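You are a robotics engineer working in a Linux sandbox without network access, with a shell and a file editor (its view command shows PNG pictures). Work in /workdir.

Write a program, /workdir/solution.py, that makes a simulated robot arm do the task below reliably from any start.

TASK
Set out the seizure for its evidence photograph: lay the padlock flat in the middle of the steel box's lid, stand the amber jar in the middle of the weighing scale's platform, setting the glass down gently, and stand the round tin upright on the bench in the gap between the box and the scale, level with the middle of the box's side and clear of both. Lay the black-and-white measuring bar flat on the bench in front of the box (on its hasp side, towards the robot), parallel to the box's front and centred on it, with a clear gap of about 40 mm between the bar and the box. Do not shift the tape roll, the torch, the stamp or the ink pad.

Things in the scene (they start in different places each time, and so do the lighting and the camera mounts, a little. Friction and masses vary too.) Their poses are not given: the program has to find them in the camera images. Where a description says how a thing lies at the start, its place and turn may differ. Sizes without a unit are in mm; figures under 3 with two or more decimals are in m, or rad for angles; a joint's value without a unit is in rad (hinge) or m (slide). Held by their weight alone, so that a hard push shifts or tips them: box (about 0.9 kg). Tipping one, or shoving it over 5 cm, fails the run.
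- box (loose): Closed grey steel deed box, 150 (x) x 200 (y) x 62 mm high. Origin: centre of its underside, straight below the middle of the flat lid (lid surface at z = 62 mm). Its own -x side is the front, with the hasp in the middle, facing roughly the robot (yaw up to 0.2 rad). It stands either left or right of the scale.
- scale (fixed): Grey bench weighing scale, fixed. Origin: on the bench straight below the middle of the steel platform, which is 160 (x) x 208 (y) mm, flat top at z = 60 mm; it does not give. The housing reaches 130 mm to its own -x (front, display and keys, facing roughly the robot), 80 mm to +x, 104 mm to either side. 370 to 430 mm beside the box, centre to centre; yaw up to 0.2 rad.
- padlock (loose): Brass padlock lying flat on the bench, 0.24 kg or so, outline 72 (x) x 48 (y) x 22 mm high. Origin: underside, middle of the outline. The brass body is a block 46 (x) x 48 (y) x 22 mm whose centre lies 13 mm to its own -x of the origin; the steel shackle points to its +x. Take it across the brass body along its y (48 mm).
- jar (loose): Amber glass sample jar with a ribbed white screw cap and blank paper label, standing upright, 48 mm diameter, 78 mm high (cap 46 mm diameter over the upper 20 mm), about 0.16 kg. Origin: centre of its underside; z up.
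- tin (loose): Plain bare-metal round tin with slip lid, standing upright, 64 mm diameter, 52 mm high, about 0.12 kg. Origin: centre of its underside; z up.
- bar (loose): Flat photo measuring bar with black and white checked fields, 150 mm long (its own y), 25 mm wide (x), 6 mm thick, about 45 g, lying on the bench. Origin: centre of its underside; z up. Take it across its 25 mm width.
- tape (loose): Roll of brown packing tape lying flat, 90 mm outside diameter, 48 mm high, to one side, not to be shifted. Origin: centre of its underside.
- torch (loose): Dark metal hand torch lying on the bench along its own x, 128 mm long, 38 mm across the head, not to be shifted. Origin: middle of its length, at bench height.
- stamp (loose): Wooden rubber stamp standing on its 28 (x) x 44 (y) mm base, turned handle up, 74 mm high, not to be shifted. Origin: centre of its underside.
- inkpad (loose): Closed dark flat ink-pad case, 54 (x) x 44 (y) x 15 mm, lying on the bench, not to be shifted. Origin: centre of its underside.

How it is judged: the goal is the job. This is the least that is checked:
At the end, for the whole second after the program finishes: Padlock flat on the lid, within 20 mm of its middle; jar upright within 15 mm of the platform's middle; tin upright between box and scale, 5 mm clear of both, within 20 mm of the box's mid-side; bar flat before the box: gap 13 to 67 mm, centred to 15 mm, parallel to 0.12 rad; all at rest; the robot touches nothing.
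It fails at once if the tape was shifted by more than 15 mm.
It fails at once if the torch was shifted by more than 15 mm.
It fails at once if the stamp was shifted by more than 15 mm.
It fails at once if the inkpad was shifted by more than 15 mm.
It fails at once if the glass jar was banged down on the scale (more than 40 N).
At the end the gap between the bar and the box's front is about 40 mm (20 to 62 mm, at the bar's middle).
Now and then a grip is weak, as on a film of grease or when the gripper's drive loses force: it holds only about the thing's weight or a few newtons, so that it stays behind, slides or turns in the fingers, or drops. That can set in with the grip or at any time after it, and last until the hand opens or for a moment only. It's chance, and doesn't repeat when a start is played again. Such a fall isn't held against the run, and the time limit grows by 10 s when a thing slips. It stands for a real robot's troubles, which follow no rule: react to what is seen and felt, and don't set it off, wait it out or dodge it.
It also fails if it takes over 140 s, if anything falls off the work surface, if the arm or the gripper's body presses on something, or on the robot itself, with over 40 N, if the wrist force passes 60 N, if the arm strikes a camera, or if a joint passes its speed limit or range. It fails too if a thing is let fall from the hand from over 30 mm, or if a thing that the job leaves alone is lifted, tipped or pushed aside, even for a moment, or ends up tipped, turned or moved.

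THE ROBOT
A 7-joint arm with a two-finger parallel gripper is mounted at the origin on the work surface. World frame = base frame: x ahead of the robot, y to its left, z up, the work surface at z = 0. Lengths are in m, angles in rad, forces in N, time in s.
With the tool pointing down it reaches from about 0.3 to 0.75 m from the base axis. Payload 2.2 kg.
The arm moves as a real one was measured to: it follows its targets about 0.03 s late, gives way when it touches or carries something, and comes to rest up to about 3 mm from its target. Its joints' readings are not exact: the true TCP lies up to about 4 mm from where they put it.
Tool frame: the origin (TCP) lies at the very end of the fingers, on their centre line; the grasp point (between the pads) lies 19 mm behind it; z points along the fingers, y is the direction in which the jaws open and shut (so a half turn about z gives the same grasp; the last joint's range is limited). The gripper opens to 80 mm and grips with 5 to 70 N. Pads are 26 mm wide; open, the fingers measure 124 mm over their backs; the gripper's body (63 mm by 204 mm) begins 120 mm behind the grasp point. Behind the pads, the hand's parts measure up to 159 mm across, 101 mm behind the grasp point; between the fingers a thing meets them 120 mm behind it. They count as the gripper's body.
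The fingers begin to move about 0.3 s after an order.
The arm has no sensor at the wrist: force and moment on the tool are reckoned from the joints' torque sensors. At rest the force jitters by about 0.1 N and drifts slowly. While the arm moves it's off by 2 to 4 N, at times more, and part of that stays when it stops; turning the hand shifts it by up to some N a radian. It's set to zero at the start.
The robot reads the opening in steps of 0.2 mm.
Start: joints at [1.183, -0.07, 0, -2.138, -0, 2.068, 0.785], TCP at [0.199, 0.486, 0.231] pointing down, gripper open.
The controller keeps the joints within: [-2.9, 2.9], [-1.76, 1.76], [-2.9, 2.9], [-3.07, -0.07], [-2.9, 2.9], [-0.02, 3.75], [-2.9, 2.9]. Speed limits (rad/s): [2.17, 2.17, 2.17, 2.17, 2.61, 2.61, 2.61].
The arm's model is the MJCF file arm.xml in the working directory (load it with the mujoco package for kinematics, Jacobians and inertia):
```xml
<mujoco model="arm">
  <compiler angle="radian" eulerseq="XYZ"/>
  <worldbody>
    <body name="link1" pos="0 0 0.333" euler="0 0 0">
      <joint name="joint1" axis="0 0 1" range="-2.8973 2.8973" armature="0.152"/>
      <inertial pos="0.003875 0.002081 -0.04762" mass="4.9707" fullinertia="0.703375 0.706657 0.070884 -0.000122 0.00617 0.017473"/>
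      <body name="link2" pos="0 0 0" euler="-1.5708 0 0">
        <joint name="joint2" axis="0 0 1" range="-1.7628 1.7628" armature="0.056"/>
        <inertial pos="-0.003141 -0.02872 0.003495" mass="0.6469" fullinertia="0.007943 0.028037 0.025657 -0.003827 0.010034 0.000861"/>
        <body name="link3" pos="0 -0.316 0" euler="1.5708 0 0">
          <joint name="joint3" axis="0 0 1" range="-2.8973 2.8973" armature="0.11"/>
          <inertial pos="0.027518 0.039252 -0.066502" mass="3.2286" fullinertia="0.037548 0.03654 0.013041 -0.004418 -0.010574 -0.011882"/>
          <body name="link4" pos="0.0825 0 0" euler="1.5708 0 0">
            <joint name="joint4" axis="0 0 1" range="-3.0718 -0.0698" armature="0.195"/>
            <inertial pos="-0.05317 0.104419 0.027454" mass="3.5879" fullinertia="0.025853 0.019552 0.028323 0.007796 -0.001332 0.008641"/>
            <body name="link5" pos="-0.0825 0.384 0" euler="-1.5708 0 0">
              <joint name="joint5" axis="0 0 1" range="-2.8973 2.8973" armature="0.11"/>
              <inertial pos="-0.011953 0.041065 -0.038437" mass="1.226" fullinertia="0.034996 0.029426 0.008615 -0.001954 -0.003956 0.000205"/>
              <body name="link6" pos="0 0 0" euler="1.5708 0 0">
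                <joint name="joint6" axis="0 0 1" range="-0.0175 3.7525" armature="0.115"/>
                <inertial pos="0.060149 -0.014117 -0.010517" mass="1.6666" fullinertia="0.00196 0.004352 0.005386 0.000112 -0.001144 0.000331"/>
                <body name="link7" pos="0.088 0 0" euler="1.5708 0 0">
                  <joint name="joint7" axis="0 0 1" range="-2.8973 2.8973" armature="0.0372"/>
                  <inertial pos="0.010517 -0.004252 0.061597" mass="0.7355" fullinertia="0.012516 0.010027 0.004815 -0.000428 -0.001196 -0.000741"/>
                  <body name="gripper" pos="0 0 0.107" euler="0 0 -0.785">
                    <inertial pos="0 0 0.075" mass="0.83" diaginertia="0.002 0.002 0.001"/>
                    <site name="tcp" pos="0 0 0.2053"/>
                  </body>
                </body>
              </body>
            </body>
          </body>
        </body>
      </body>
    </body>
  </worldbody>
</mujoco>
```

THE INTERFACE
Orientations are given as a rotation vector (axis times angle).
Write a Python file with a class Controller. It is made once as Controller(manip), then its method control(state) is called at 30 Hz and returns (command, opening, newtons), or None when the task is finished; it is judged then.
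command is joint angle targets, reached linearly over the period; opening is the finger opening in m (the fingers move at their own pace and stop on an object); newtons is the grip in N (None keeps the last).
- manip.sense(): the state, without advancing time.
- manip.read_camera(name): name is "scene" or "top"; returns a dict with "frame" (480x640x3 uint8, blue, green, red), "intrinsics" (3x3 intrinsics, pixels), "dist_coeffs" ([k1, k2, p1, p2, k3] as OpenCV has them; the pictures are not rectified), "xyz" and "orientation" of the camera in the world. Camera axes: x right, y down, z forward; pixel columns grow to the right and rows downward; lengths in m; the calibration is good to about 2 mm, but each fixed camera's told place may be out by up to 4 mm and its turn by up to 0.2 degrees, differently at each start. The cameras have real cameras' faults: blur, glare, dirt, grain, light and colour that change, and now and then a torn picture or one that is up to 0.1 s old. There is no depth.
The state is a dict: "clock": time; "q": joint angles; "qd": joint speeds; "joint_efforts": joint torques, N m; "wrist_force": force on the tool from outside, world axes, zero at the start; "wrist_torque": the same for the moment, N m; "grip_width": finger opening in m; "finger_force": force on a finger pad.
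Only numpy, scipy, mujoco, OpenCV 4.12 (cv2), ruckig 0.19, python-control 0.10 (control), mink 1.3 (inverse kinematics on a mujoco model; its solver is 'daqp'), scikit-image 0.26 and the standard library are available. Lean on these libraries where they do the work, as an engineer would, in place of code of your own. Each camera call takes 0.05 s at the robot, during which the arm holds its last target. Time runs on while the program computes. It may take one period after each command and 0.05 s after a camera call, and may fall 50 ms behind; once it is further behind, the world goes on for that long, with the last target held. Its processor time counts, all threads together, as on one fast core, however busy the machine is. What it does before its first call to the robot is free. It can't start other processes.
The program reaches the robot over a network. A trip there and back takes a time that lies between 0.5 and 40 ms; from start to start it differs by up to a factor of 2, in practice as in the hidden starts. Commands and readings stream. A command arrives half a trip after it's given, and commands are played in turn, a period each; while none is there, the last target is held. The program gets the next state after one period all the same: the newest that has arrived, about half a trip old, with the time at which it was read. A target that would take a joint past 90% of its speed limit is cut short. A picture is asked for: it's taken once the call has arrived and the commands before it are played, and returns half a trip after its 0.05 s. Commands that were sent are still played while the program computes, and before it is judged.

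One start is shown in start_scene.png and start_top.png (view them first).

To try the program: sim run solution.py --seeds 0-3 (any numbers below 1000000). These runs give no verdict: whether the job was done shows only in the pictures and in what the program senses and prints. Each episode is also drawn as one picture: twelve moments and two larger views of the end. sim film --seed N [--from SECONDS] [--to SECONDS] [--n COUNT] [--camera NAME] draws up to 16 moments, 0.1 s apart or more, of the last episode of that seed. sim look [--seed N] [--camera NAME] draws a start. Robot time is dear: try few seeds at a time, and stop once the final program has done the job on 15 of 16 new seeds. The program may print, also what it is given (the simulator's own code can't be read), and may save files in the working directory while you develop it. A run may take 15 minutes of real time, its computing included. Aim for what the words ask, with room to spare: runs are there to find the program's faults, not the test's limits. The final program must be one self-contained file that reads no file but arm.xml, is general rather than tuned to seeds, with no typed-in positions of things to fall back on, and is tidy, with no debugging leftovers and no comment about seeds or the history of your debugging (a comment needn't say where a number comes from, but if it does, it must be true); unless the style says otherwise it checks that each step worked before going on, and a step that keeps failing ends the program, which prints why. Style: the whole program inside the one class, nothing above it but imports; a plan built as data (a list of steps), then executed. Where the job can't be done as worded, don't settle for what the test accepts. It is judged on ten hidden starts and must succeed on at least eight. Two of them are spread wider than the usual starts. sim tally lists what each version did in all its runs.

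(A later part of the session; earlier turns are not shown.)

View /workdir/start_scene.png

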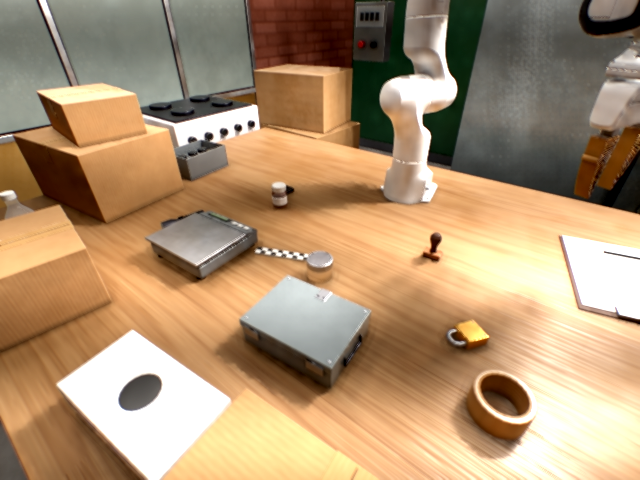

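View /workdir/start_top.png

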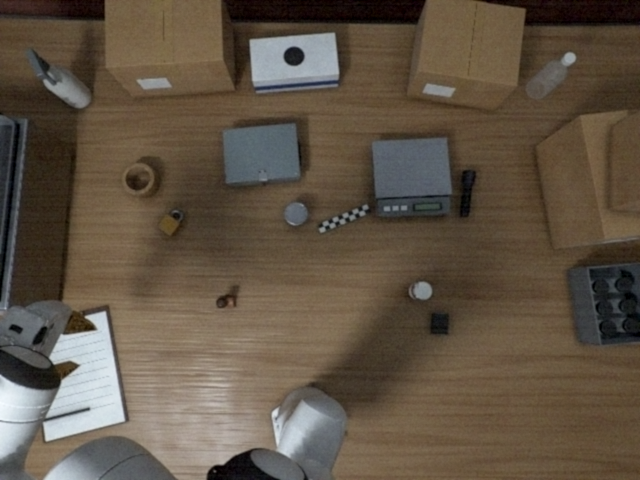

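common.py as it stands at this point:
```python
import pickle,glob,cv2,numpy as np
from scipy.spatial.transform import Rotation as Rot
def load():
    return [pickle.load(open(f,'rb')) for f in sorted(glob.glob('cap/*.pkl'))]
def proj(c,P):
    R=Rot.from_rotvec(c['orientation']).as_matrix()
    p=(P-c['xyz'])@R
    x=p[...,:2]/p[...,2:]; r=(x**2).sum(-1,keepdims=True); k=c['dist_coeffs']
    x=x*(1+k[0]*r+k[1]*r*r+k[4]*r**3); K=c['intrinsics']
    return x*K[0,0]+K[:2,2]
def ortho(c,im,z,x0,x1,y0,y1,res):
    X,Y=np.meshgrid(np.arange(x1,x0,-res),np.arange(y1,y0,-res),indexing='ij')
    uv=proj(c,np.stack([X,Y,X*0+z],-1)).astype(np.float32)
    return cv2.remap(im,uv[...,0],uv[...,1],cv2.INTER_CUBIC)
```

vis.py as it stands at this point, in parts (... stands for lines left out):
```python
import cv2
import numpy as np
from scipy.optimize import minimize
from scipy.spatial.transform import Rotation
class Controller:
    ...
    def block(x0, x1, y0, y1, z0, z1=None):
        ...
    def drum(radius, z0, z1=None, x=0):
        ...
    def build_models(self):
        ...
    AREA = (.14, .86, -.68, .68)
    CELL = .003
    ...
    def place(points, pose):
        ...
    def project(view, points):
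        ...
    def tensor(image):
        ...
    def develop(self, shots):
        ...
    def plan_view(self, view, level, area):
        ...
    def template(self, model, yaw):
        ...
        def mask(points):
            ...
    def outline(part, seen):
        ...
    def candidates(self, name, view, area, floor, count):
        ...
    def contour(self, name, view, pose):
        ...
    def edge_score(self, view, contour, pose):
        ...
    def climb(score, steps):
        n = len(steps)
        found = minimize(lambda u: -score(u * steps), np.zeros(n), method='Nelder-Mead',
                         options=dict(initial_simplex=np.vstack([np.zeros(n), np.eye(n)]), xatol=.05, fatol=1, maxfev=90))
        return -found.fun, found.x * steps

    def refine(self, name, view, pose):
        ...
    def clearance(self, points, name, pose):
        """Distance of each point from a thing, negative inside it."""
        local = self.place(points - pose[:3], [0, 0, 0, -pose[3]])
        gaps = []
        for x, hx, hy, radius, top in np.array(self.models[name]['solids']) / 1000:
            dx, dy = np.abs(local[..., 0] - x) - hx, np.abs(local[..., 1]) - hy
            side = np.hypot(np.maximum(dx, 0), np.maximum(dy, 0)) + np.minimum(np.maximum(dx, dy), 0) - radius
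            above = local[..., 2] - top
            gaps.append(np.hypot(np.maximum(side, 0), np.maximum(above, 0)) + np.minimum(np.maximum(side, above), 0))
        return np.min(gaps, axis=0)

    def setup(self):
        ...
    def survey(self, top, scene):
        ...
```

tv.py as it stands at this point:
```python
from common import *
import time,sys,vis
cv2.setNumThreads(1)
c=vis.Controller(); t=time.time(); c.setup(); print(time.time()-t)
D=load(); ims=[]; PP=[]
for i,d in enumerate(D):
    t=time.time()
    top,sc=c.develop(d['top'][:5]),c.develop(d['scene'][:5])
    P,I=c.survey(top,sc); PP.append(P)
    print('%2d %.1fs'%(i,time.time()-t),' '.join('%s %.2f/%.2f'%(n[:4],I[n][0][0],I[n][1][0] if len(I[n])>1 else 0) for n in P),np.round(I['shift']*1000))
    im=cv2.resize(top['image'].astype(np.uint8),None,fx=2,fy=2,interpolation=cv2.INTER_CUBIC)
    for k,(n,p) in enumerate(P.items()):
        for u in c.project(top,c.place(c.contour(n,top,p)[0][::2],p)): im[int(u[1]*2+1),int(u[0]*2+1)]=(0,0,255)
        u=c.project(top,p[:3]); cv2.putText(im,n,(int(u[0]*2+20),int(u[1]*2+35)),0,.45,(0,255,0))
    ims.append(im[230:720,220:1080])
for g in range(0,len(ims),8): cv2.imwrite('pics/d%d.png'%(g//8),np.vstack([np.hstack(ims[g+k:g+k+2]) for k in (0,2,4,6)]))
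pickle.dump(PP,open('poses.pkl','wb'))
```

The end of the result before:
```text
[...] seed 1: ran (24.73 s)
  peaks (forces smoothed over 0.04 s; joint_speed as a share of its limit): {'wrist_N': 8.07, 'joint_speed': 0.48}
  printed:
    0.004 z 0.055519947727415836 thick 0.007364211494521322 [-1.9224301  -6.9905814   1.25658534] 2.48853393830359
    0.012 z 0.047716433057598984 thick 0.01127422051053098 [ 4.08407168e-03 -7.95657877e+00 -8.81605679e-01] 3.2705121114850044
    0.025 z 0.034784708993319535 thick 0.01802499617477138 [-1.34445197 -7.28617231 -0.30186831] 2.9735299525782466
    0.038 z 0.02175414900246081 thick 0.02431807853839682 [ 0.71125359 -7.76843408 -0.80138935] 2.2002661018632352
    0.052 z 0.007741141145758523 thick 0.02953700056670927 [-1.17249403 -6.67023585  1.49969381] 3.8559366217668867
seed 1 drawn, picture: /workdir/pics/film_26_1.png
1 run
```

```bash
cd /workdir; cat > solution.py <<'E'
import itertools

import cv2
import mink
import mujoco
import numpy as np
import ruckig
from scipy.ndimage import gaussian_filter1d, maximum_filter1d
from scipy.optimize import minimize
from scipy.spatial.transform import Rotation


class Controller:
    """Sets out padlock, jar, tin and measuring bar for the evidence photograph.

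    Everything is found by fitting shape models to the two cameras' pictures. From that a plan
    is made, a list of steps. Each step is carried out and then checked by camera; if it did not
    work, the rest is planned anew from what is seen.

    A thing's pose is (x, y, z, yaw). The hand's pose is (x, y, z, yaw, pitch) of the TCP, with
    pitch 0 pointing down. Units are m, rad, N and s, but shapes are written in mm.
    """

    PERIOD = 1 / 30
    TIME_LIMIT = 140
    MAX_FAILURES = 4
    TO_SET_OUT = ('padlock', 'jar', 'tin', 'bar')
    TO_LEAVE = ('tape', 'torch', 'stamp', 'inkpad')

    AREA = (.14, .86, -.68, .68)    # the bench ahead of the robot: x from, to, y from, to
    CELL = .003                     # grid of the plan views and the height map
    LIGHT, GREY, GREEN = range(3)   # colour channels

    TRAVEL_HEIGHT = .17             # the empty hand clears the jar on the scale
    ROOM = .012                     # clearance that is ample for the fingers
    LEAST_ROOM = .004
    BAR_GAP = .042
    TIN_GAP = .045
    FINGER = ([0, 12, 25, 38, 52, 80, 120], [4, 9.5, 16, 22.5, 28, 35, 39.5])  # height: thickness

    # width: across the jaws; top: height of the gripped part; heights: of the fingertips;
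    # offsets: of the grip from the thing's origin, along the pads. Best choices come first.
    GRIPS = {
        'padlock': dict(width=.048, top=.022, force=40, heights=(.005, .009),
                        offsets=(-.011, -.017, -.005, -.023, .001)),
        'jar': dict(width=.048, top=.078, force=25, heights=(.044, .050), offsets=(0,)),
        'tin': dict(width=.064, top=.052, force=25, heights=(.024, .032), offsets=(0,)),
        'bar': dict(width=.025, top=.006, force=30, heights=(.001,),
                    offsets=(0, .015, -.015, .03, -.03, .045, -.045, .06, -.06)),
    }
    TOLERANCE = {'padlock': .011, 'jar': .008, 'tin': .011, 'bar': .009}

    def __init__(self, manip):
        self.manip = manip
        self.models = self.build_models()
        self.templates = {name: [(yaw, self.template(model, yaw)) for yaw in np.radians(model['yaws'])]
                          for name, model in self.models.items()}
        self.arm = mujoco.MjModel.from_xml_path('arm.xml')
        self.kinematics = mink.Configuration(self.arm)
        self.reach_task = mink.FrameTask('tcp', 'site', 1., .5, lm_damping=1e-3)
        self.elbow_task = mink.PostureTask(self.arm, [0, 0, .03, 0, 0, 0, 0])
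        self.elbow_task.set_target(np.zeros(7))
        self.limits = [mink.ConfigurationLimit(self.arm, min_distance_from_limits=.05)]

        self.poses = {}
        self.scene_shift = np.zeros(3)            # makes the scene camera agree with the top one
        self.offset = np.zeros(2)                 # from the top camera's x, y to the arm's
        self.offset_cov = np.eye(2) * .0035 ** 2
        self.opening, self.force = .08, 20
        self.state = self.q = self.hand = self.parked = None
        self.program = self.run()

    def control(self, state):
        self.state = state
        try:
            next(self.program)
        except StopIteration:
            return None
        except RuntimeError as reason:
            self.say(f'giving up: {reason}')
            return None
        return self.q, self.opening, self.force

    def say(self, text):
        print(f'{self.state["clock"]:6.1f} s  {text}')

    # ------------------------------------------------------------------ the job

    def run(self):
        self.q = np.array(self.state['q'])
        self.hand = self.parked = self.tcp_pose(self.q)
        self.survey()
        failures = dict.fromkeys(self.TO_SET_OUT, 0)
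        while plan := self.make_plan():
            self.say('plan: ' + ', '.join(f'{step["action"]} {step["thing"]}' for step in plan))
            for step in plan:
                fault = yield from self.execute(step)
                self.say(f'{step["action"]} {step["thing"]}: {fault or "done"}')
                if fault:
                    failures[step['thing']] += 1
                    if failures[step['thing']] >= self.MAX_FAILURES:
                        raise RuntimeError(f'the {step["thing"]} keeps failing, last: {fault}')
                    break
        self.say('everything is set out')

    def execute(self, step):
        """Moves one thing, parks and looks at the result. Returns what went wrong, if anything."""
        name = step['thing']
        goal = self.goal(name, self.poses) if step['action'] == 'set out' else step['goal']
        move = self.plan_move(name, goal, self.poses)
        if move['room'] < 0:
            return 'no room for the fingers'
        fault = (yield from self.pick(move)) or (yield from self.carry(move))
        released = None
        if not fault:
            released = yield from self.put_down(move)
            self.poses[name] = move['result']
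        yield from self.park()
        self.look_again()
        if released is not None:
            self.learn_offset(released, self.poses[name])
        if not fault and step['action'] == 'set out' and not self.in_place(name):
            fault = 'it is not where it belongs'
        return fault

    # ------------------------------------------------------------------ planning

    def goal(self, name, poses):
        box, scale = poses['box'], poses['scale']
        if name == 'jar':
            return scale + [0, 0, .060, 0]
        if name == 'padlock':
            return box + [0, 0, .062, 0]
        if name == 'bar':
            local = [-(.075 + self.BAR_GAP + .0125), 0, 0]
        else:
            across = self.to_local(scale[:3], box)[1]
            middle = (abs(across) - .104 + .100) / 2
            local = [0, np.sign(across) * min(middle, .100 + self.TIN_GAP + .032), 0]
        return np.append(self.to_world(np.array(local), box), box[3])

    def in_place(self, name):
        error = self.poses[name] - self.goal(name, self.poses)
        askew = name == 'bar' and abs(self.wrap(error[3], np.pi)) > .06
        return np.linalg.norm(error[:3]) < self.TOLERANCE[name] and not askew

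    def make_plan(self):
        """The steps still to do: at each turn, the first thing that has room to be set out."""
        poses, plan = dict(self.poses), []
        left = [name for name in self.TO_SET_OUT if not self.in_place(name)]
        while left:
            moves = [self.plan_move(name, self.goal(name, poses), poses) for name in left]
            move = max(moves, key=lambda m: min(m['room'], 1.5 * self.LEAST_ROOM))
            if move['room'] >= self.LEAST_ROOM:
                left.remove(move['thing'])
                plan.append(dict(action='set out', thing=move['thing']))
            else:
                raise RuntimeError(f'no room to move {left} ' + str([(m['room']) for m in moves]))
            poses[move['thing']] = move['result']
        return plan

    def plan_move(self, name, goal, poses):
        """The grip and the hand's two poses that leave most room at both ends of a move."""
        grip, pose = self.GRIPS[name], poses[name]
        others = {other: p for other, p in poses.items() if other != name}
        around = np.arange(-8, 16) * np.pi / 8
        if name in ('jar', 'tin'):
            skew, from_yaws, to_yaws = 0, around, goal[3] + around
        else:
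            skew = np.pi / 2 if name == 'bar' else 0
            from_yaws = pose[3] + skew + np.arange(-2, 3) * np.pi
            to_yaws = goal[3] + skew + np.arange(-2, 3) * (np.pi if name == 'bar' else np.pi / 2)
        from_yaws, to_yaws = (yaws[np.abs(yaws - np.arctan2(p[1], p[0]) - .6) < 2.3]
                              for yaws, p in ((from_yaws, pose), (to_yaws, goal)))
        openings = np.unique(np.minimum(grip['width'] + np.array([.010, .014, .019, .026]), .08))
        release = grip['width'] + (.006 if name == 'bar' else .012)
        best = None
        for (i, height), (j, offset) in itertools.product(enumerate(grip['heights']), enumerate(grip['offsets'])):
            own_x = np.array([np.cos(pose[3] + skew), np.sin(pose[3] + skew)])
            for_turn = from_yaws[:, None], to_yaws[None, :]
            starts = np.array([[*(pose[:2] + offset * own_x), pose[2] + height, yaw, 0] for yaw in from_yaws])
            rooms = np.array([np.minimum(self.room(self.hand_points(o), starts, others), (o - grip['width']) / 2)
                              for o in openings])
            for start, room in zip(starts, rooms.T):
                held = self.to_local(pose[:3], start)
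                body = self.to_local(self.to_world(self.models[name]['rim'], pose), start)
                ends = np.array([[*(goal[:3] - self.to_world(held, [0, 0, 0, yaw])), yaw, 0] for yaw in to_yaws])
                key = (i, j, *np.round(held, 4))
                if best is None or key != best_key:
                    best_key = key
                    landing = self.room(np.vstack([self.hand_points(release), body]), ends,
                                        {n: p for n, p in others.items() if n != self.support(goal, others)})
                both = np.minimum(room.max(), landing)
                merit = (np.minimum(both, self.ROOM) + .3 * np.minimum(room.max(), self.ROOM)
                         + .3 * np.minimum(landing, 2 * self.ROOM) - .002 * i - .06 * abs(offset - grip['offsets'][0])
                         - .0008 * np.abs(to_yaws - start[3]) - .0004 * np.abs(to_yaws - .6))
                k = merit.argmax()
                if best is None or merit[k] > best['merit']:
                    best = dict(thing=name, merit=merit[k], room=both[k], start=start, end=ends[k], body=body,
                                opening=openings[room.argmax()], release=release, overlap=grip['top'] - height,
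                                result=np.append(goal[:3], pose[3] + ends[k, 3] - start[3]), rooms=(room.max(), landing[k]))
        return best

    def plan_route(self, move):
        """A low way for the held thing: round what stands about where it can, over it where not."""
        others = {n: p for n, p in self.poses.items() if n != move['thing']}
        heights = self.height_map(others)
        start, end = move['start'], move['end']
        fingers = self.hand_points(self.GRIPS[move['thing']]['width'])
        lift = max(move['overlap'] + .008, .022)   # a thing that stays behind is left clear
        bottom = start[2] - self.poses[move['thing']][2]
        points = np.vstack([fingers, move['body'] * [1, 1, 0], [0, 0, 0]])
        drops = np.concatenate([.012 - fingers[:, 2], np.full(len(move['body']) + 1, bottom + lift)])
        along = np.linspace(0, 1, 60)[:, None]
        aside = np.array([start[1] - end[1], end[0] - start[0]])
        aside /= np.linalg.norm(aside) + 1e-9
        bends = np.arange(-.24, .241, .06)
        best_cost, best = np.inf, None
        for first, second in itertools.product(bends, bends):
            route = start + along * (end - start)
            route[:, :2] += 3 * along * (1 - along) * ((1 - along) * first + along * second) * aside
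            radius = np.hypot(route[:, 0], route[:, 1])
            if radius.min() < min(.33, radius[0], radius[-1]) or radius.max() > max(.72, radius[0], radius[-1]):
                continue
            cells = (self.hand_to_world(points, route)[..., :2] - self.AREA[::2]) / self.CELL
            under = cv2.remap(heights, np.float32(cells), None, cv2.INTER_NEAREST)
            route[:, 2] = (under + drops).max(1)
            steps = np.linalg.norm(np.gradient(route[:, :2], axis=0), axis=1)
            cost = steps @ (1 + 30 * (route[:, 2] - bottom - lift)) + 2 * np.abs(np.diff(route[:, 2])).sum()
            if cost < best_cost:
                best_cost, best = cost, route
        if best is None:
            raise RuntimeError(f'no way to carry the {move["thing"]}')
        best[:, 2] = gaussian_filter1d(maximum_filter1d(best[:, 2], 9), 2, truncate=2, mode='nearest')
        return best

    # ------------------------------------------------------------------ geometry

    @staticmethod
    def wrap(angle, period):
        return (angle + period / 2) % period - period / 2

    @staticmethod
    def to_world(points, pose):
        c, s = np.cos(pose[3]), np.sin(pose[3])
        return points @ np.array([[c, s, 0], [-s, c, 0], [0, 0, 1]]) + pose[:3]

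    def to_local(self, points, pose):
        return self.to_world(points - pose[:3], [0, 0, 0, -pose[3]])

    @staticmethod
    def hand_to_world(points, hands):
        turns = Rotation.from_euler('ZY', hands[:, 3:]).as_matrix()
        return points @ turns.transpose(0, 2, 1) + hands[:, None, :3]

    def hand_points(self, opening):
        """Points on the fingers and the underside of the gripper's body, z up from the TCP."""
        levels = np.array([0, 6, 14, 22, 30, 38, 46, 54, 62, 74, 90, 120])
        backs = opening * 500 + np.interp(levels, *self.FINGER)
        fingers = [(x, side * y, z) for y, z in zip(backs, levels) for x in (-13, 0, 13) for side in (-1, 1)]
        body = [(x, y, 139) for x in (-32, 32) for y in (-102, -51, 0, 51, 102)]
        return np.array(fingers + body) / 1000

    def distance(self, points, name, pose):
        """Distance of each point from a thing, negative inside it."""
        local = self.to_local(points, pose)
        gaps = []
        for x, half_x, half_y, radius, top in np.array(self.models[name]['solids']) / 1000:
            dx, dy = np.abs(local[..., 0] - x) - half_x, np.abs(local[..., 1]) - half_y
            side = np.hypot(np.maximum(dx, 0), np.maximum(dy, 0)) + np.minimum(np.maximum(dx, dy), 0) - radius
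            above = local[..., 2] - top
            gaps.append(np.where(above > 0, np.hypot(np.maximum(side, 0), above), side))
        return np.min(gaps, axis=0)

    def room(self, points, hands, poses):
        """For each of the hand's poses, the least distance of its points from the things."""
        world = self.hand_to_world(points, hands)
        centre = hands[:, :2].mean(0)
        near = [self.distance(world, name, pose).min(1) for name, pose in poses.items()
                if np.linalg.norm(pose[:2] - centre) < .2 + self.models[name]['size']]
        return np.min(near + [np.full(len(hands), .1)], axis=0)

    def support(self, pose, poses):
        """The box or the scale, if a place lies over one of them."""
        for name in ('box', 'scale'):
            if name in poses and self.distance(pose[:3] * [1, 1, 0], name, poses[name]) < 0:
                return name
        return None

    def height_map(self, poses):
        """Height of what stands on the bench, with a margin round it."""
        heights = np.zeros(self.grid(self.AREA, 0).shape[:2], np.float32)
        for name, pose in sorted(poses.items(), key=lambda item: item[1][2] + self.models[item[0]]['top']):
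            top, margin = pose[2] + self.models[name]['top'], self.ROOM
            if name in self.TO_LEAVE:
                margin *= 2
            cells = (self.to_world(self.models[name]['rim'], pose)[:, :2] - self.AREA[::2]) / self.CELL
            hull = cv2.convexHull(np.int32(np.round(cells)))
            cv2.fillConvexPoly(heights, hull, top)
            cv2.polylines(heights, [hull], True, top, 2 * round(margin / self.CELL))
        return heights

    def grid(self, area, level):
        x, y = np.meshgrid(np.arange(area[0], area[1], self.CELL), np.arange(area[2], area[3], self.CELL))
        return np.dstack([x, y, np.full_like(x, level)])

    # ------------------------------------------------------------------ handling

    def pick(self, move):
        name, grip = move['thing'], self.GRIPS[move['thing']]
        start = self.for_arm(move['start'])
        above = self.raised(start, move['overlap'] + .012)
        self.opening, self.force = move['opening'], grip['force']
        yield from self.travel(above)
        yield from self.settle(above)
        if name == 'bar':
            # The bar is as thin as the arm is inexact, so the fingertips feel for the surface.
            yield from self.lower(start[2] - .008, .02)
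            if self.hand[2] > start[2] + .005:
                return 'the fingers came down on something'
            yield from self.follow([self.raised(self.hand, .0012)], .05)
        elif (yield from self.lower(start[2], .035)) and self.hand[2] > start[2] + .004:
            return 'the fingers came down on something'
        move['sunk'] = self.hand[2] - start[2]
        self.opening = 0
        yield from self.wait_for_fingers()
        if abs(self.state['grip_width'] - grip['width']) > .005:
            return f'the fingers closed to {self.state["grip_width"] * 1000:.0f} mm'
        return None

    def carry(self, move):
        width = self.state['grip_width']
        lost = lambda: self.state['grip_width'] < width - .006
        route = [self.for_arm(pose) for pose in self.plan_route(move)]
        yield from self.follow(route[:1], .15, stop=lost)
        yield from self.wait(.2)
        if not lost():
            yield from self.follow(route[1:], .2, stop=lost)
        return 'it slipped out of the fingers' if lost() else None

    def put_down(self, move):
        """Lowers the thing until it rests and lets go. Returns the hand's pose at that moment."""
        end = self.for_arm(move['end'])
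        yield from self.follow([self.raised(end, min(move['overlap'] + .008, self.hand[2] - end[2]))], .15)
        yield from self.settle(self.hand)
        yield from self.lower(end[2] - .007, .016 if move['thing'] == 'jar' else .022)
        released = self.tcp_pose(self.state['q'])
        self.opening = move['release']
        yield from self.wait_for_fingers()
        return released

    def park(self):
        """Lets go, rises and goes back to the start pose, out of the top camera's way."""
        if self.opening == 0:
            self.opening = min(self.state['grip_width'] + .010, .08)
            yield from self.wait_for_fingers()
        yield from self.follow([self.raised(self.hand, .03)], .1)
        yield from self.travel(self.parked)
        yield from self.wait(.2)

    def for_arm(self, hand):
        return hand + [*self.offset, 0, 0, 0]

    @staticmethod
    def raised(hand, height):
        return hand + [0, 0, height, 0, 0]

    def learn_offset(self, released, seen):
        """The jaws centre what they hold: where it is then seen tells the camera's error."""
        jaws = np.array([-np.sin(released[3]), np.cos(released[3])])
        surprise = jaws @ (released[:2] - seen[:2] - self.offset)
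        variance = jaws @ self.offset_cov @ jaws + .002 ** 2
        if surprise ** 2 < 9 * variance:
            gain = self.offset_cov @ jaws / variance
            self.offset = self.offset + gain * surprise
            self.offset_cov = self.offset_cov - np.outer(gain, gain) * variance + np.eye(2) * .001 ** 2

    # ------------------------------------------------------------------ motion

    def tcp_pose(self, q):
        self.kinematics.update(q)
        tcp = self.kinematics.get_transform_frame_to_world('tcp', 'site')
        yaw, pitch, _ = Rotation.from_matrix(tcp.rotation().as_matrix()).as_euler('ZYX')
        return np.array([*tcp.translation(), yaw, pitch])

    def joints_for(self, hand, q):
        turn = mink.SO3.from_rpy_radians(np.pi, hand[4], hand[3])
        self.reach_task.set_target(mink.SE3.from_rotation_and_translation(turn, hand[:3]))
        self.kinematics.update(q)
        for _ in range(12):
            step = mink.solve_ik(self.kinematics, [self.reach_task, self.elbow_task], 1., 'daqp', 1e-6,
                                 limits=self.limits)
            self.kinematics.integrate_inplace(step, 1.)
            if np.abs(step).max() < .004:
                break
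        if np.linalg.norm(self.reach_task.compute_error(self.kinematics)[:3]) > .003:
            raise RuntimeError(f'{np.round(hand[:3], 3)} is out of reach')
        return self.kinematics.q

    def travel(self, target):
        """Takes the empty hand up, round the base and down to a pose."""
        ends = np.array([self.hand, target])
        ends[:, 2] = np.maximum(ends[:, 2], self.TRAVEL_HEIGHT)
        arc = np.linspace(*ends, 16)
        radius = np.linspace(*np.hypot(ends[:, 0], ends[:, 1]), 16)
        bearing = np.linspace(*np.arctan2(ends[:, 1], ends[:, 0]), 16)
        arc[:, 0], arc[:, 1] = radius * np.cos(bearing), radius * np.sin(bearing)
        for leg, speed in ((arc[:1], .35), (arc[1:], .7), ([target], .3)):
            yield from self.follow(leg, speed)

    def follow(self, waypoints, speed, stop=None):
        """Moves through the waypoints from rest to rest; brakes on the way if stop() says so."""
        hands = [self.hand]
        for waypoint in waypoints:
            span = np.abs((waypoint - hands[-1]) * [1, 1, 1, .15, .15]).max()
            hands += list(np.linspace(hands[-1], waypoint, int(np.ceil(span / .02)) + 1)[1:])
        hands = np.array(hands)
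        joints = np.array(list(itertools.accumulate(hands[1:], lambda q, hand: self.joints_for(hand, q), initial=self.q)))
        # Progress is counted in seconds at full pace, set by the TCP's speed or the fastest joint.
        paces = np.maximum(np.linalg.norm(np.diff(hands[:, :3], axis=0), axis=1) / speed,
                           np.abs(np.diff(joints, axis=0)).max(1, initial=0) / 1.4)
        marks = np.append(0, np.cumsum(paces))
        timer, order, now = ruckig.Ruckig(1, self.PERIOD), ruckig.InputParameter(1), ruckig.OutputParameter(1)
        order.target_position = [marks[-1]]
        order.max_velocity, order.max_acceleration, order.max_jerk = [1], [min(1.6 / speed, 4)], [30]
        status = ruckig.Result.Working if marks[-1] > 1e-4 else ruckig.Result.Finished
        while status == ruckig.Result.Working:
            if stop and stop():
                order.control_interface = ruckig.ControlInterface.Velocity
            status = timer.update(order, now)
            now.pass_to_input(order)
            self.hand, self.q = (np.array([np.interp(now.new_position[0], marks, column) for column in table.T])
                                 for table in (hands, joints))
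            yield

    def settle(self, target):
        """Takes up the sideways error with which the arm comes to rest."""
        yield from self.wait(.2)
        error = target[:2] - self.tcp_pose(self.state['q'])[:2]
        if np.linalg.norm(error) > .0008:
            yield from self.follow([self.hand + [*np.clip(error, -.004, .004), 0, 0, 0]], .05)

    def lower(self, floor, speed, limit=4.5):
        """Sinks until the hand is pushed back or reaches the floor. Returns whether it touched."""
        readings = [self.state['wrist_force'][2]]
        while self.hand[2] > floor + 1e-6:
            self.hand = self.raised(self.hand, -min(speed * self.PERIOD, self.hand[2] - floor))
            self.q = self.joints_for(self.hand, self.q)
            yield
            readings.append(self.state['wrist_force'][2])
            if readings[-1] - np.median(readings[-30:]) > limit:
                self.hand[2] = self.tcp_pose(self.state['q'])[2]
                self.q = self.joints_for(self.hand, self.q)
                yield from self.wait(.1)
                return True
        return False

    def wait(self, seconds):
        for _ in range(round(seconds / self.PERIOD)):
            yield

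    def wait_for_fingers(self):
        yield from self.wait(.45)
        for _ in range(15):
            width = self.state['grip_width']
            yield from self.wait(.1)
            if abs(self.state['grip_width'] - width) < .0005:
                return

    # ------------------------------------------------------------------ shapes

    @staticmethod
    def block(x0, x1, y0, y1, *levels):
        """Corners of a block, or of a flat rectangle if it has one level."""
        return np.array([(x, y, z) for z in levels for x in (x0, x1) for y in (y0, y1)]) / 1000

    @staticmethod
    def drum(radius, *levels, x=0):
        """Rim points of an upright cylinder, or of a disc if it has one level."""
        angles = np.linspace(0, 2 * np.pi, 32, endpoint=False)
        return np.array([(x + radius * np.cos(a), radius * np.sin(a), z) for z in levels for a in angles]) / 1000

    def build_models(self):
        """What each thing looks like and the room it takes.

        faces: flat outlines seen from above, at about the height `level`; bodies: convex parts
        whose silhouettes show; tones: (part, colour channel, weight) of what stands out from the
        surroundings; solids: (centre x, half length, half width, rounding, height).
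        """
        block, drum, light, grey, green = self.block, self.drum, self.LIGHT, self.GREY, self.GREEN
        ahead, any_way = np.arange(-24, 25, 4), np.arange(-180, 180, 12)
        platform, housing = block(-80, 80, -104, 104, 60), block(-130, 80, -104, 104, 58)
        keys = [block(-113.5, -101.5, y - 8, y + 8, 50) for y in (77, 54, 30)]
        display = block(-114.5, -100.5, -68, 0, 50)
        lid = block(-75, 75, -100, 100, 62)
        fields = [(block(12.5 * i - 12.5, 12.5 * i, 15 * j - 75, 15 * j - 60, 6), (-1) ** (i + j + 1))
                  for i in range(2) for j in range(10)]
        brass, shackle = block(-36, 10, -24, 24, 22), drum(18, 13, x=18)
        shackle = shackle[shackle[:, 0] > .010]
        torch = [block(28, 64, -19, 19, 19), block(-64, 28, -13, 13, 19)]
        case = block(-27, 27, -22, 22, 15)
        knob = np.vstack([drum(13 * np.cos(a), 61 + 13 * np.sin(a)) for a in np.linspace(-1.2, 1.2, 5)])
        models = {
            'scale': dict(level=.058, yaws=ahead, faces=[platform, display, *keys], bodies=[],
                          tones=[(housing, grey, 1), (display, green, .3), *[(k, light, .1) for k in keys]],
                          solids=[(-25, 105, 104, 0, 60)]),
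            'box': dict(level=.062, yaws=ahead, faces=[lid], bodies=[block(-75, 75, -100, 100, 0, 62)],
                        tones=[(lid, grey, 1)],
                        solids=[(0, 75, 100, 0, 62), (0, 35, 110, 0, 45), (-75, 11, 12, 0, 45)]),
            'bar': dict(level=.006, yaws=np.arange(-90, 90, 5), faces=[f for f, _ in fields], bodies=[],
                        tones=[(f, light, .1 * sign) for f, sign in fields],
                        solids=[(0, 12.5, 75, 0, 6)]),
            'tin': dict(level=.052, yaws=[0], faces=[drum(32, 52)], bodies=[drum(32, 0, 52)],
                        tones=[(drum(32, 52), grey, 1)],
                        solids=[(0, 0, 0, 32, 52)]),
            'jar': dict(level=.078, yaws=[0], faces=[drum(23, 78)], bodies=[drum(23, 58, 78), drum(24, 0, 78)],
                        tones=[(drum(23, 78), grey, .4), (drum(23, 78), light, .6)],
                        solids=[(0, 0, 0, 24, 78)]),
            'padlock': dict(level=.020, yaws=any_way, faces=[brass, shackle, drum(9, 13, x=19)],
                            bodies=[block(-36, 10, -24, 24, 0, 22)],
                            tones=[(brass, grey, -.6), (brass, green, .3), (brass, light, .2), (shackle, grey, .4)],
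                            solids=[(-13, 23, 24, 0, 22), (18, 0, 0, 18, 16)]),
            'torch': dict(level=.019, yaws=any_way, faces=torch, bodies=[],
                          tones=[(p, channel, w) for p in torch for channel, w in ((light, -.3), (grey, .3))],
                          solids=[(0, 64, 19, 0, 38)]),
            'inkpad': dict(level=.015, yaws=np.arange(-90, 90, 15), faces=[case], bodies=[],
                           tones=[(case, light, -.5), (case, grey, .5)],
                           solids=[(0, 27, 22, 0, 15)]),
            'tape': dict(level=.048, yaws=[0], faces=[drum(45, 48), drum(33, 48)], bodies=[drum(45, 0, 48)],
                         tones=[(drum(33, 48), light, -.3), (drum(45, 48), grey, -.3)],
                         solids=[(0, 0, 0, 45, 48)]),
            'stamp': dict(level=.061, yaws=[0], faces=[knob], bodies=[drum(7, 18, 50)],
                          tones=[(knob, light, -.5), (knob, green, -.5)],
                          solids=[(0, 0, 0, 26, 16), (0, 0, 0, 14, 74)]),
        }
        for model in models.values():
            rims = [drum(radius, top, x=x) if radius else block(x - dx, x + dx, -dy, dy, top)
                    for x, dx, dy, radius, top in model['solids']]
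            model['rim'] = np.vstack([self.outline(rim, rim[:, :2], .012)[0] for rim in rims]
                                     + [rim for rim in rims if len(rim) == 4])
            model['top'] = model['rim'][:, 2].max()
            model['size'] = np.hypot(*model['rim'][:, :2].T).max()
        return models

    @staticmethod
    def outline(part, seen, spacing=.002):
        """Points and directions along the edge of a convex part, given where its corners are seen."""
        corners = part[cv2.convexHull(np.float32(seen), returnPoints=False)[:, 0]]
        sides = np.roll(corners, -1, 0) - corners
        lengths = np.linalg.norm(sides, axis=1)
        ends = np.cumsum(lengths)
        run = np.arange(spacing / 2, ends[-1], spacing)
        i = np.searchsorted(ends, run)
        directions = sides[i] / lengths[i, None]
        return corners[i] + directions * (run - ends[i] + lengths[i])[:, None], directions

    # ------------------------------------------------------------------ seeing

    def survey(self):
        """Finds everything at the start, the plainest things first."""
        top, scene = self.photograph('top'), self.photograph('scene')
        for name in self.models:
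            self.poses[name] = self.find(name, top, scene, self.poses)
            if name == 'bar':
                self.align_scene_camera(scene)

    def look_again(self):
        """Finds the box and the things to set out again, first where they are thought to be."""
        top, scene = self.photograph('top'), self.photograph('scene')
        for name in ('box', *self.TO_SET_OUT):
            others = {other: pose for other, pose in self.poses.items() if other != name}
            self.poses[name] = self.find(name, top, scene, others, self.poses[name])

    def photograph(self, camera):
        """Several pictures merged into one without tears and with less grain, and its features."""
        shots = [self.manip.read_camera(camera) for _ in range(5)]
        frames = np.array([shot['frame'] for shot in shots])
        image = (frames.sum(0, dtype=np.float32) - frames.max(0) - frames.min(0)) / (len(shots) - 2)
        to_tones = np.float32([[1 / 3, 1 / 3, 1 / 3], [1.2, 0, -1.2], [-.9, 3, -2.1]])
        brightness = cv2.GaussianBlur(image.mean(2) + 20, (0, 0), 6)
        view = dict(shots[0], axes=Rotation.from_rotvec(shots[0]['orientation']).as_matrix(), image=image,
                    colour=cv2.transform(np.log(image + 12), to_tones),
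                    edges=self.edge_tensor(image / brightness[..., None]))
        if camera == 'scene':
            view['xyz'] = view['xyz'] + self.scene_shift
        bench = self.sample(view['colour'], self.project(view, self.grid(self.AREA, 0)[::6, ::6]))
        view['tones'] = np.tanh((view['colour'] - np.median(bench, (0, 1))) / np.float32([.6, .5, .4]))
        return view

    @staticmethod
    def edge_tensor(image):
        gx, gy = cv2.Sobel(image, -1, 1, 0, scale=1 / 8), cv2.Sobel(image, -1, 0, 1, scale=1 / 8)
        return cv2.merge([cv2.transform(g, np.ones((1, 3))) for g in (gx * gx, gx * gy, gy * gy)])

    @staticmethod
    def project(view, points):
        rays = (points - view['xyz']) @ view['axes']
        flat = rays[..., :2] / rays[..., 2:]
        r2 = flat[..., :1] ** 2 + flat[..., 1:] ** 2
        k1, k2, _, _, k3 = view['dist_coeffs']
        matrix = view['intrinsics']
        return np.float32(flat * (1 + r2 * (k1 + r2 * (k2 + r2 * k3))) * matrix.diagonal()[:2] + matrix[:2, 2])

    @staticmethod
    def sample(image, pixels):
        return cv2.remap(image, pixels, None, cv2.INTER_LINEAR, borderMode=cv2.BORDER_REPLICATE)

    def align_scene_camera(self, scene):
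        fits = [(self.contour(name, scene, pose), pose) for name, pose in self.poses.items()]

        def agreement(shift):
            return sum(self.edge_score(dict(scene, xyz=scene['xyz'] + shift), *fit) for fit in fits)

        span = np.linspace(-.012, .012, 7)
        rough = max((np.array([x, y, 0]) for x in span for y in span), key=agreement)
        self.scene_shift = rough + self.climb(lambda step: agreement(rough + step), np.full(3, .003))
        scene['xyz'] = scene['xyz'] + self.scene_shift

    def find(self, name, top, scene, others, expected=None):
        """The pose that best fits both pictures, among places not taken by the other things."""
        searches = [(self.AREA, 0)]
        if expected is not None:
            searches.insert(0, (self.area_round(expected, self.models[name]['size'] + .04), expected[2]))
            searches += [(self.area_round(others[n], .2), self.models[n]['top']) for n in ('box', 'scale') if n in others]
        fits = []
        for area, floor in searches:
            places = (pose for pose in self.candidates(name, top, area, floor) if self.is_free(name, pose, others))
            for pose in itertools.islice(places, 3):
                pose = self.refine(name, top, pose)
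                fits.append((sum(self.match(name, view, pose) for view in (top, scene)), pose))
            fits.sort(key=lambda fit: -fit[0])
            self.dbg = fits
            if fits and fits[0][0] > 1.2:
                break
        if not fits or fits[0][0] < .5:
            raise RuntimeError(f'cannot see the {name}')
        return fits[0][1]

    @staticmethod
    def area_round(pose, reach):
        return pose[0] - reach, pose[0] + reach, pose[1] - reach, pose[1] + reach

    def is_free(self, name, pose, others):
        support = self.support(pose, others)
        return ((support is not None) == (pose[2] > 0)
                and all(self.distance(pose[:3], n, p) > .008 for n, p in others.items() if n != support))

    def template(self, model, yaw):
        """A thing's edge directions (two layers) and tones (three) in a plan view."""
        def flat(part):
            return self.to_world(part, [0, 0, 0, yaw])[:, :2] / self.CELL

        whole = np.vstack([flat(part) for part in model['faces'] + [tone[0] for tone in model['tones']]])
        half = np.ceil(np.abs(whole).max(0)).astype(int) + 5
        layers = np.zeros((5, *(2 * half[::-1] + 1)), np.float32)
        for face in model['faces']:
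            points, directions = self.outline(face, flat(face))
            cols, rows = np.round(flat(points) + half).astype(int).T
            doubled = 2 * (np.arctan2(directions[:, 1], directions[:, 0]) + yaw) + np.pi
            np.add.at(layers[0], (rows, cols), np.cos(doubled))
            np.add.at(layers[1], (rows, cols), np.sin(doubled))
        layers[:2] /= np.hypot(*layers[:2]).sum()
        layers[2:] = self.tone_weights(model, lambda part: flat(part) + half, layers.shape[1:])
        return layers

    @staticmethod
    def tone_weights(model, seen, shape):
        """Weights for each colour channel that compare a thing's parts with a ring round it."""
        def mask(points):
            corners = cv2.convexHull(np.int32(np.round(points * 16)))
            return cv2.fillConvexPoly(np.zeros(shape, np.uint8), corners, 255, cv2.LINE_AA, 4).astype(np.float32)

        whole = mask(seen(np.vstack(model['faces'] + [tone[0] for tone in model['tones']])))
        ring = cv2.dilate(whole, np.ones((9, 9))) - cv2.dilate(whole, np.ones((3, 3)))
        weights = np.zeros((3, *shape), np.float32)
        for part, channel, weight in model['tones']:
            inside = mask(seen(part))
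            weights[channel] += weight * (inside / inside.sum() - ring / ring.sum())
        return weights

    def candidates(self, name, view, area, floor):
        """Rough poses, best first, from correlating the templates with a plan view of the area."""
        points = self.grid(area, floor + self.models[name]['level'])
        pixels = self.project(view, points)
        xx, xy, yy = cv2.split(self.edge_tensor(self.sample(view['colour'], pixels)))
        strength = xx + yy + .06 ** 2
        maps = [(xx - yy) / strength, 2 * xy / strength, *cv2.split(self.sample(view['tones'], pixels))]
        size = [cv2.getOptimalDFTSize(n + 8) for n in xx.shape]

        def spectrum(layer):
            padded = np.zeros(size, np.float32)
            padded[:layer.shape[0], :layer.shape[1]] = layer
            return cv2.dft(padded, nonzeroRows=layer.shape[0])

        spectra = [spectrum(layer) for layer in maps]
        best, yaws = np.full(xx.shape, -1, np.float32), np.zeros(xx.shape)
        for yaw, layers in self.templates[name]:
            product = sum(cv2.mulSpectrums(a, spectrum(b), 0, conjB=True) for a, b in zip(spectra, layers) if b.any())
            rows, cols = np.subtract(xx.shape, layers.shape[1:]) + 1
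            score = cv2.idft(product, flags=cv2.DFT_SCALE | cv2.DFT_REAL_OUTPUT)[:rows, :cols]
            row, col = np.array(layers.shape[1:]) // 2
            window = np.s_[row:row + rows, col:col + cols]
            yaws[window][score > best[window]] = yaw
            np.maximum(best[window], score, out=best[window])
        peaks = np.argwhere((best == cv2.dilate(best, np.ones((9, 9)))) & (best > 0))
        for row, col in peaks[np.argsort(-best[tuple(peaks.T)])]:
            yield np.array([*points[row, col, :2], floor, yaws[row, col]])

    def contour(self, name, view, pose):
        """Pairs of close points along the edges that a camera sees, in the thing's own frame."""
        model = self.models[name]
        pieces = [self.outline(part, self.project(view, self.to_world(part, pose)))
                  for part in model['faces'] + model['bodies']]
        points, directions = map(np.vstack, zip(*pieces))
        return np.stack([points, points + .001 * directions])

    def edge_score(self, view, contour, pose):
        """How strongly the picture's edges run along a contour, up to 1."""
        pixels, ahead = self.project(view, self.to_world(contour, pose))
        tx, ty = (ahead - pixels).T
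        xx, xy, yy = self.sample(view['edges'], pixels[None])[0].T
        across = (xx * ty * ty - 2 * xy * tx * ty + yy * tx * tx) / (tx * tx + ty * ty + 1e-12)
        strength = np.sqrt(xx + yy) + 1e-6
        return float(np.mean((2 * across - xx - yy) / (strength * (strength + .25))))

    def match(self, name, view, pose):
        """How well a pose explains a picture's edges and colours."""
        model = self.models[name]
        parts = np.vstack(model['faces'] + [tone[0] for tone in model['tones']])
        pixels = self.project(view, self.to_world(parts, pose))
        low, high = np.floor(pixels.min(0)) - 6, np.ceil(pixels.max(0)) + 6
        tones = self.sample(view['tones'], np.float32(np.dstack(np.meshgrid(*map(np.arange, low, high)))))
        weights = self.tone_weights(model, lambda part: self.project(view, self.to_world(part, pose)) - low,
                                    tones.shape[:2])
        return self.edge_score(view, self.contour(name, view, pose), pose) + np.einsum('cij,ijc', weights, tones) / 2

    def refine(self, name, view, pose):
        contour = self.contour(name, view, pose)
        free = np.eye(4)[[0, 1, 3] if len(self.models[name]['yaws']) > 1 else [0, 1]]
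        steps = free @ [.002, .002, 0, .002 / self.models[name]['size']]
        return pose + self.climb(lambda step: self.edge_score(view, contour, pose + step @ free), steps) @ free

    @staticmethod
    def climb(score, steps):
        """The small change that maximises a score, sought in steps of about the given sizes."""
        simplex = np.vstack([np.zeros(len(steps)), np.eye(len(steps))])
        options = dict(initial_simplex=simplex, xatol=.05, fatol=1, maxfev=90)
        return steps * minimize(lambda u: -score(u * steps), simplex[0], method='Nelder-Mead', options=options).x
E
cat > tv.py <<'E'
from common import *
import time,sys,solution,itertools
cv2.setNumThreads(1)
class M:
    def __init__(s,d): s.it={n:itertools.cycle(d[n]) for n in ('top','scene')}
    def read_camera(s,n): return next(s.it[n])
class C(solution.Controller):
    def find(s,name,top,*a):
        r=super().find(name,top,*a); s.top=top; f=s.dbg; s.txt+=' %s %.2f/%.2f'%(name[:4],f[0][0],f[1][0] if len(f)>1 else 0); return r
D=load(); ims=[]; PP=[]
for i,d in enumerate(D):
    c=C(M(d)); c.txt=''; t=time.time(); c.survey(); P=c.poses; PP.append(P); top=c.top
    print('%2d %.1fs'%(i,time.time()-t),c.txt)
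    im=cv2.resize(top['image'].astype(np.uint8),None,fx=2,fy=2,interpolation=cv2.INTER_CUBIC)
    for k,(n,p) in enumerate(P.items()):
        for u in c.project(top,c.to_world(c.contour(n,top,p)[0][::2],p)): im[int(u[1]*2+1),int(u[0]*2+1)]=(0,0,255)
        u=c.project(top,p[:3]); cv2.putText(im,n,(int(u[0]*2+20),int(u[1]*2+35)),0,.45,(0,255,0))
    ims.append(im[230:720,220:1080])
for g in range(0,len(ims)-7,8): cv2.imwrite('pics/d%d.png'%(g//8),np.vstack([np.hstack(ims[g+k:g+k+2]) for k in (0,2,4,6)]))
pickle.dump(PP,open('poses.pkl','wb'))
E
cat > tp.py <<'E'
from common import *
import time,solution
c=solution.Controller(None)
for i,P in enumerate(pickle.load(open('poses.pkl','rb'))):
    c.poses=dict(P); t=time.time()
    try: plan=c.make_plan()
    except RuntimeError as e: print(i,e); continue
    s='%d %.2fs'%(i,time.time()-t)
    for st in plan:
        n=st['thing']; m=c.plan_move(n,st.get('goal',c.goal(n,c.poses)),c.poses); r=c.plan_route(m)
        s+=' | %s %.0f %.0f off%.0f z%.0f'%(n,*np.array(m['rooms'])*1000,1000*np.linalg.norm(m['start'][:2]-c.poses[n][:2]),1000*r[:,2].max()); c.poses[n]=m['result']
    print(s)
E
export OMP_NUM_THREADS=1; python tv.py; python tp.py
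```

```text
 0 0.9s  scal 1.56/1.21 box 1.12/0.70 bar 0.81/0.66 tin 1.55/0.81 jar 1.70/0.52 padl 1.23/0.86 torc 1.22/0.65 inkp 1.22/0.51 tape 0.87/0.29 stam 0.69/0.41
 1 0.9s  scal 1.97/1.14 box 1.30/0.27 bar 0.97/0.77 tin 1.35/0.82 jar 1.75/0.35 padl 1.36/0.97 torc 0.96/0.37 inkp 1.16/0.43 tape 0.72/0.33 stam 1.13/0.25
 2 0.9s  scal 2.00/1.14 box 1.35/0.74 bar 0.91/0.70 tin 1.47/0.72 jar 1.80/0.41 padl 1.19/0.40 torc 1.15/0.56 inkp 1.18/0.37 tape 0.60/0.36 stam 1.01/0.52
 3 0.9s  scal 1.87/1.32 box 1.11/0.28 bar 0.56/0.47 tin 1.51/0.68 jar 1.34/0.53 padl 1.06/0.53 torc 1.13/0.68 inkp 1.00/0.30 tape 0.96/0.24 stam 0.89/0.32
0 0.16s | padlock 13 100 off11 z92 | jar 13 100 off0 z146 | tin 8 36 off0 z60 | bar 13 9 off45 z36
1 0.12s | padlock 13 100 off11 z92 | jar 12 100 off0 z146 | tin 8 36 off0 z60 | bar 13 9 off45 z36
2 0.12s | padlock 12 100 off11 z92 | jar 13 100 off0 z146 | tin 8 36 off0 z60 | bar 13 9 off45 z48
3 0.15s | padlock 13 100 off11 z92 | jar 13 100 off0 z146 | tin 8 36 off0 z60 | bar 13 9 off45 z44
4 0.13s | padlock 13 77 off11 z92 | jar 13 100 off0 z146 | tin 8 36 off0 z66 | bar 13 9 off45 z36
5 0.13s | padlock 10 100 off11 z92 | jar 13 100 off0 z146 | tin 8 36 off0 z72 | bar 13 9 off45 z36
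6 0.17s | padlock 13 100 off11 z92 | jar 13 100 off0 z146 | tin 8 36 off0 z66 | bar 13 9 off45 z36
7 0.11s | padlock 13 100 off11 z92 | jar 13 100 off0 z146 | tin 8 36 off0 z60 | bar 13 9 off45 z97
8 0.15s | padlock 13 100 off11 z92 | jar 13 100 off0 z146 | tin 8 36 off0 z60 | bar 13 9 off45 z36
9 0.13s | padlock 7 100 off11 z92 | jar 13 100 off0 z146 | tin 8 23 off0 z120 | bar 13 9 off60 z75
10 0.14s | padlock 13 100 off11 z92 | jar 13 100 off0 z146 | tin 8 36 off0 z60 | bar 13 9 off45 z36
11 0.13s | padlock 13 100 off11 z92 | jar 13 100 off0 z146 | tin 8 36 off0 z60 | bar 13 9 off45 z36
12 0.17s | padlock 13 85 off11 z92 | jar 13 100 off0 z146 | tin 8 36 off0 z60 | bar 13 9 off45 z36
13 0.18s | padlock 13 100 off11 z92 | jar 13 100 off0 z146 | tin 8 36 off0 z60 | bar 13 9 off45 z44
14 0.17s | padlock 13 100 off11 z92 | jar 13 100 off0 z146 | tin 8 36 off0 z60 | bar 13 9 off45 z36
15 0.11s | padlock 13 100 off11 z92 | jar 13 100 off0 z146 | tin 8 36 off0 z60 | bar 13 9 off45 z36
16 0.13s | padlock 13 100 off11 z92 | jar 13 100 off0 z146 | tin 8 36 off0 z64 | bar 13 9 off45 z36
17 0.17s | padlock 13 100 off11 z92 | jar 13 100 off0 z146 | tin 8 36 off0 z60 | bar 13 9 off45 z36
18 0.11s | padlock 13 100 off11 z92 | jar 13 100 off0 z146 | tin 8 36 off0 z60 | bar 13 9 off45 z38
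19 no room to move ['bar'] [np.float64(0.0030444280551588793)]
20 0.20s | padlock 13 100 off11 z104 | jar 13 100 off0 z146 | tin 8 36 off0 z60 | bar 13 9 off45 z36
21 0.20s | padlock 13 100 off11 z104 | jar 13 100 off0 z146 | tin 8 36 off0 z60 | bar 13 9 off45 z44
22 0.16s | padlock 13 100 off11 z92 | jar 13 100 off0 z146 | tin 8 36 off0 z60 | bar 4 9 off45 z83
23 0.11s | padlock 13 93 off11 z92 | jar 13 100 off0 z146 | tin 8 36 off0 z60 | bar 13 9 off45 z36
Traceback (most recent call last):
  File "/workdir/tv.py", line 12, in <module>
    c=C(M(d)); c.txt=''; t=time.time(); c.survey(); P=c.poses; PP.append(P); top=c.top
                                        ~~~~~~~~^^
  File "/workdir/solution.py", line 563, in survey
    self.poses[name] = self.find(name, top, scene, self.poses)
                       ~~~~~~~~~^^^^^^^^^^^^^^^^^^^^^^^^^^^^^^
  File "/workdir/tv.py", line 9, in find
    r=super().find(name,top,*a); s.top=top; f=s.dbg; s.txt+=' %s %.2f/%.2f'%(name[:4],f[0][0],f[1][0] if len(f)>1 else 0); return r
  File "/workdir/solution.py", line 636, in find
    raise RuntimeError(f'cannot see the {name}')
RuntimeError: cannot see the inkpad
```

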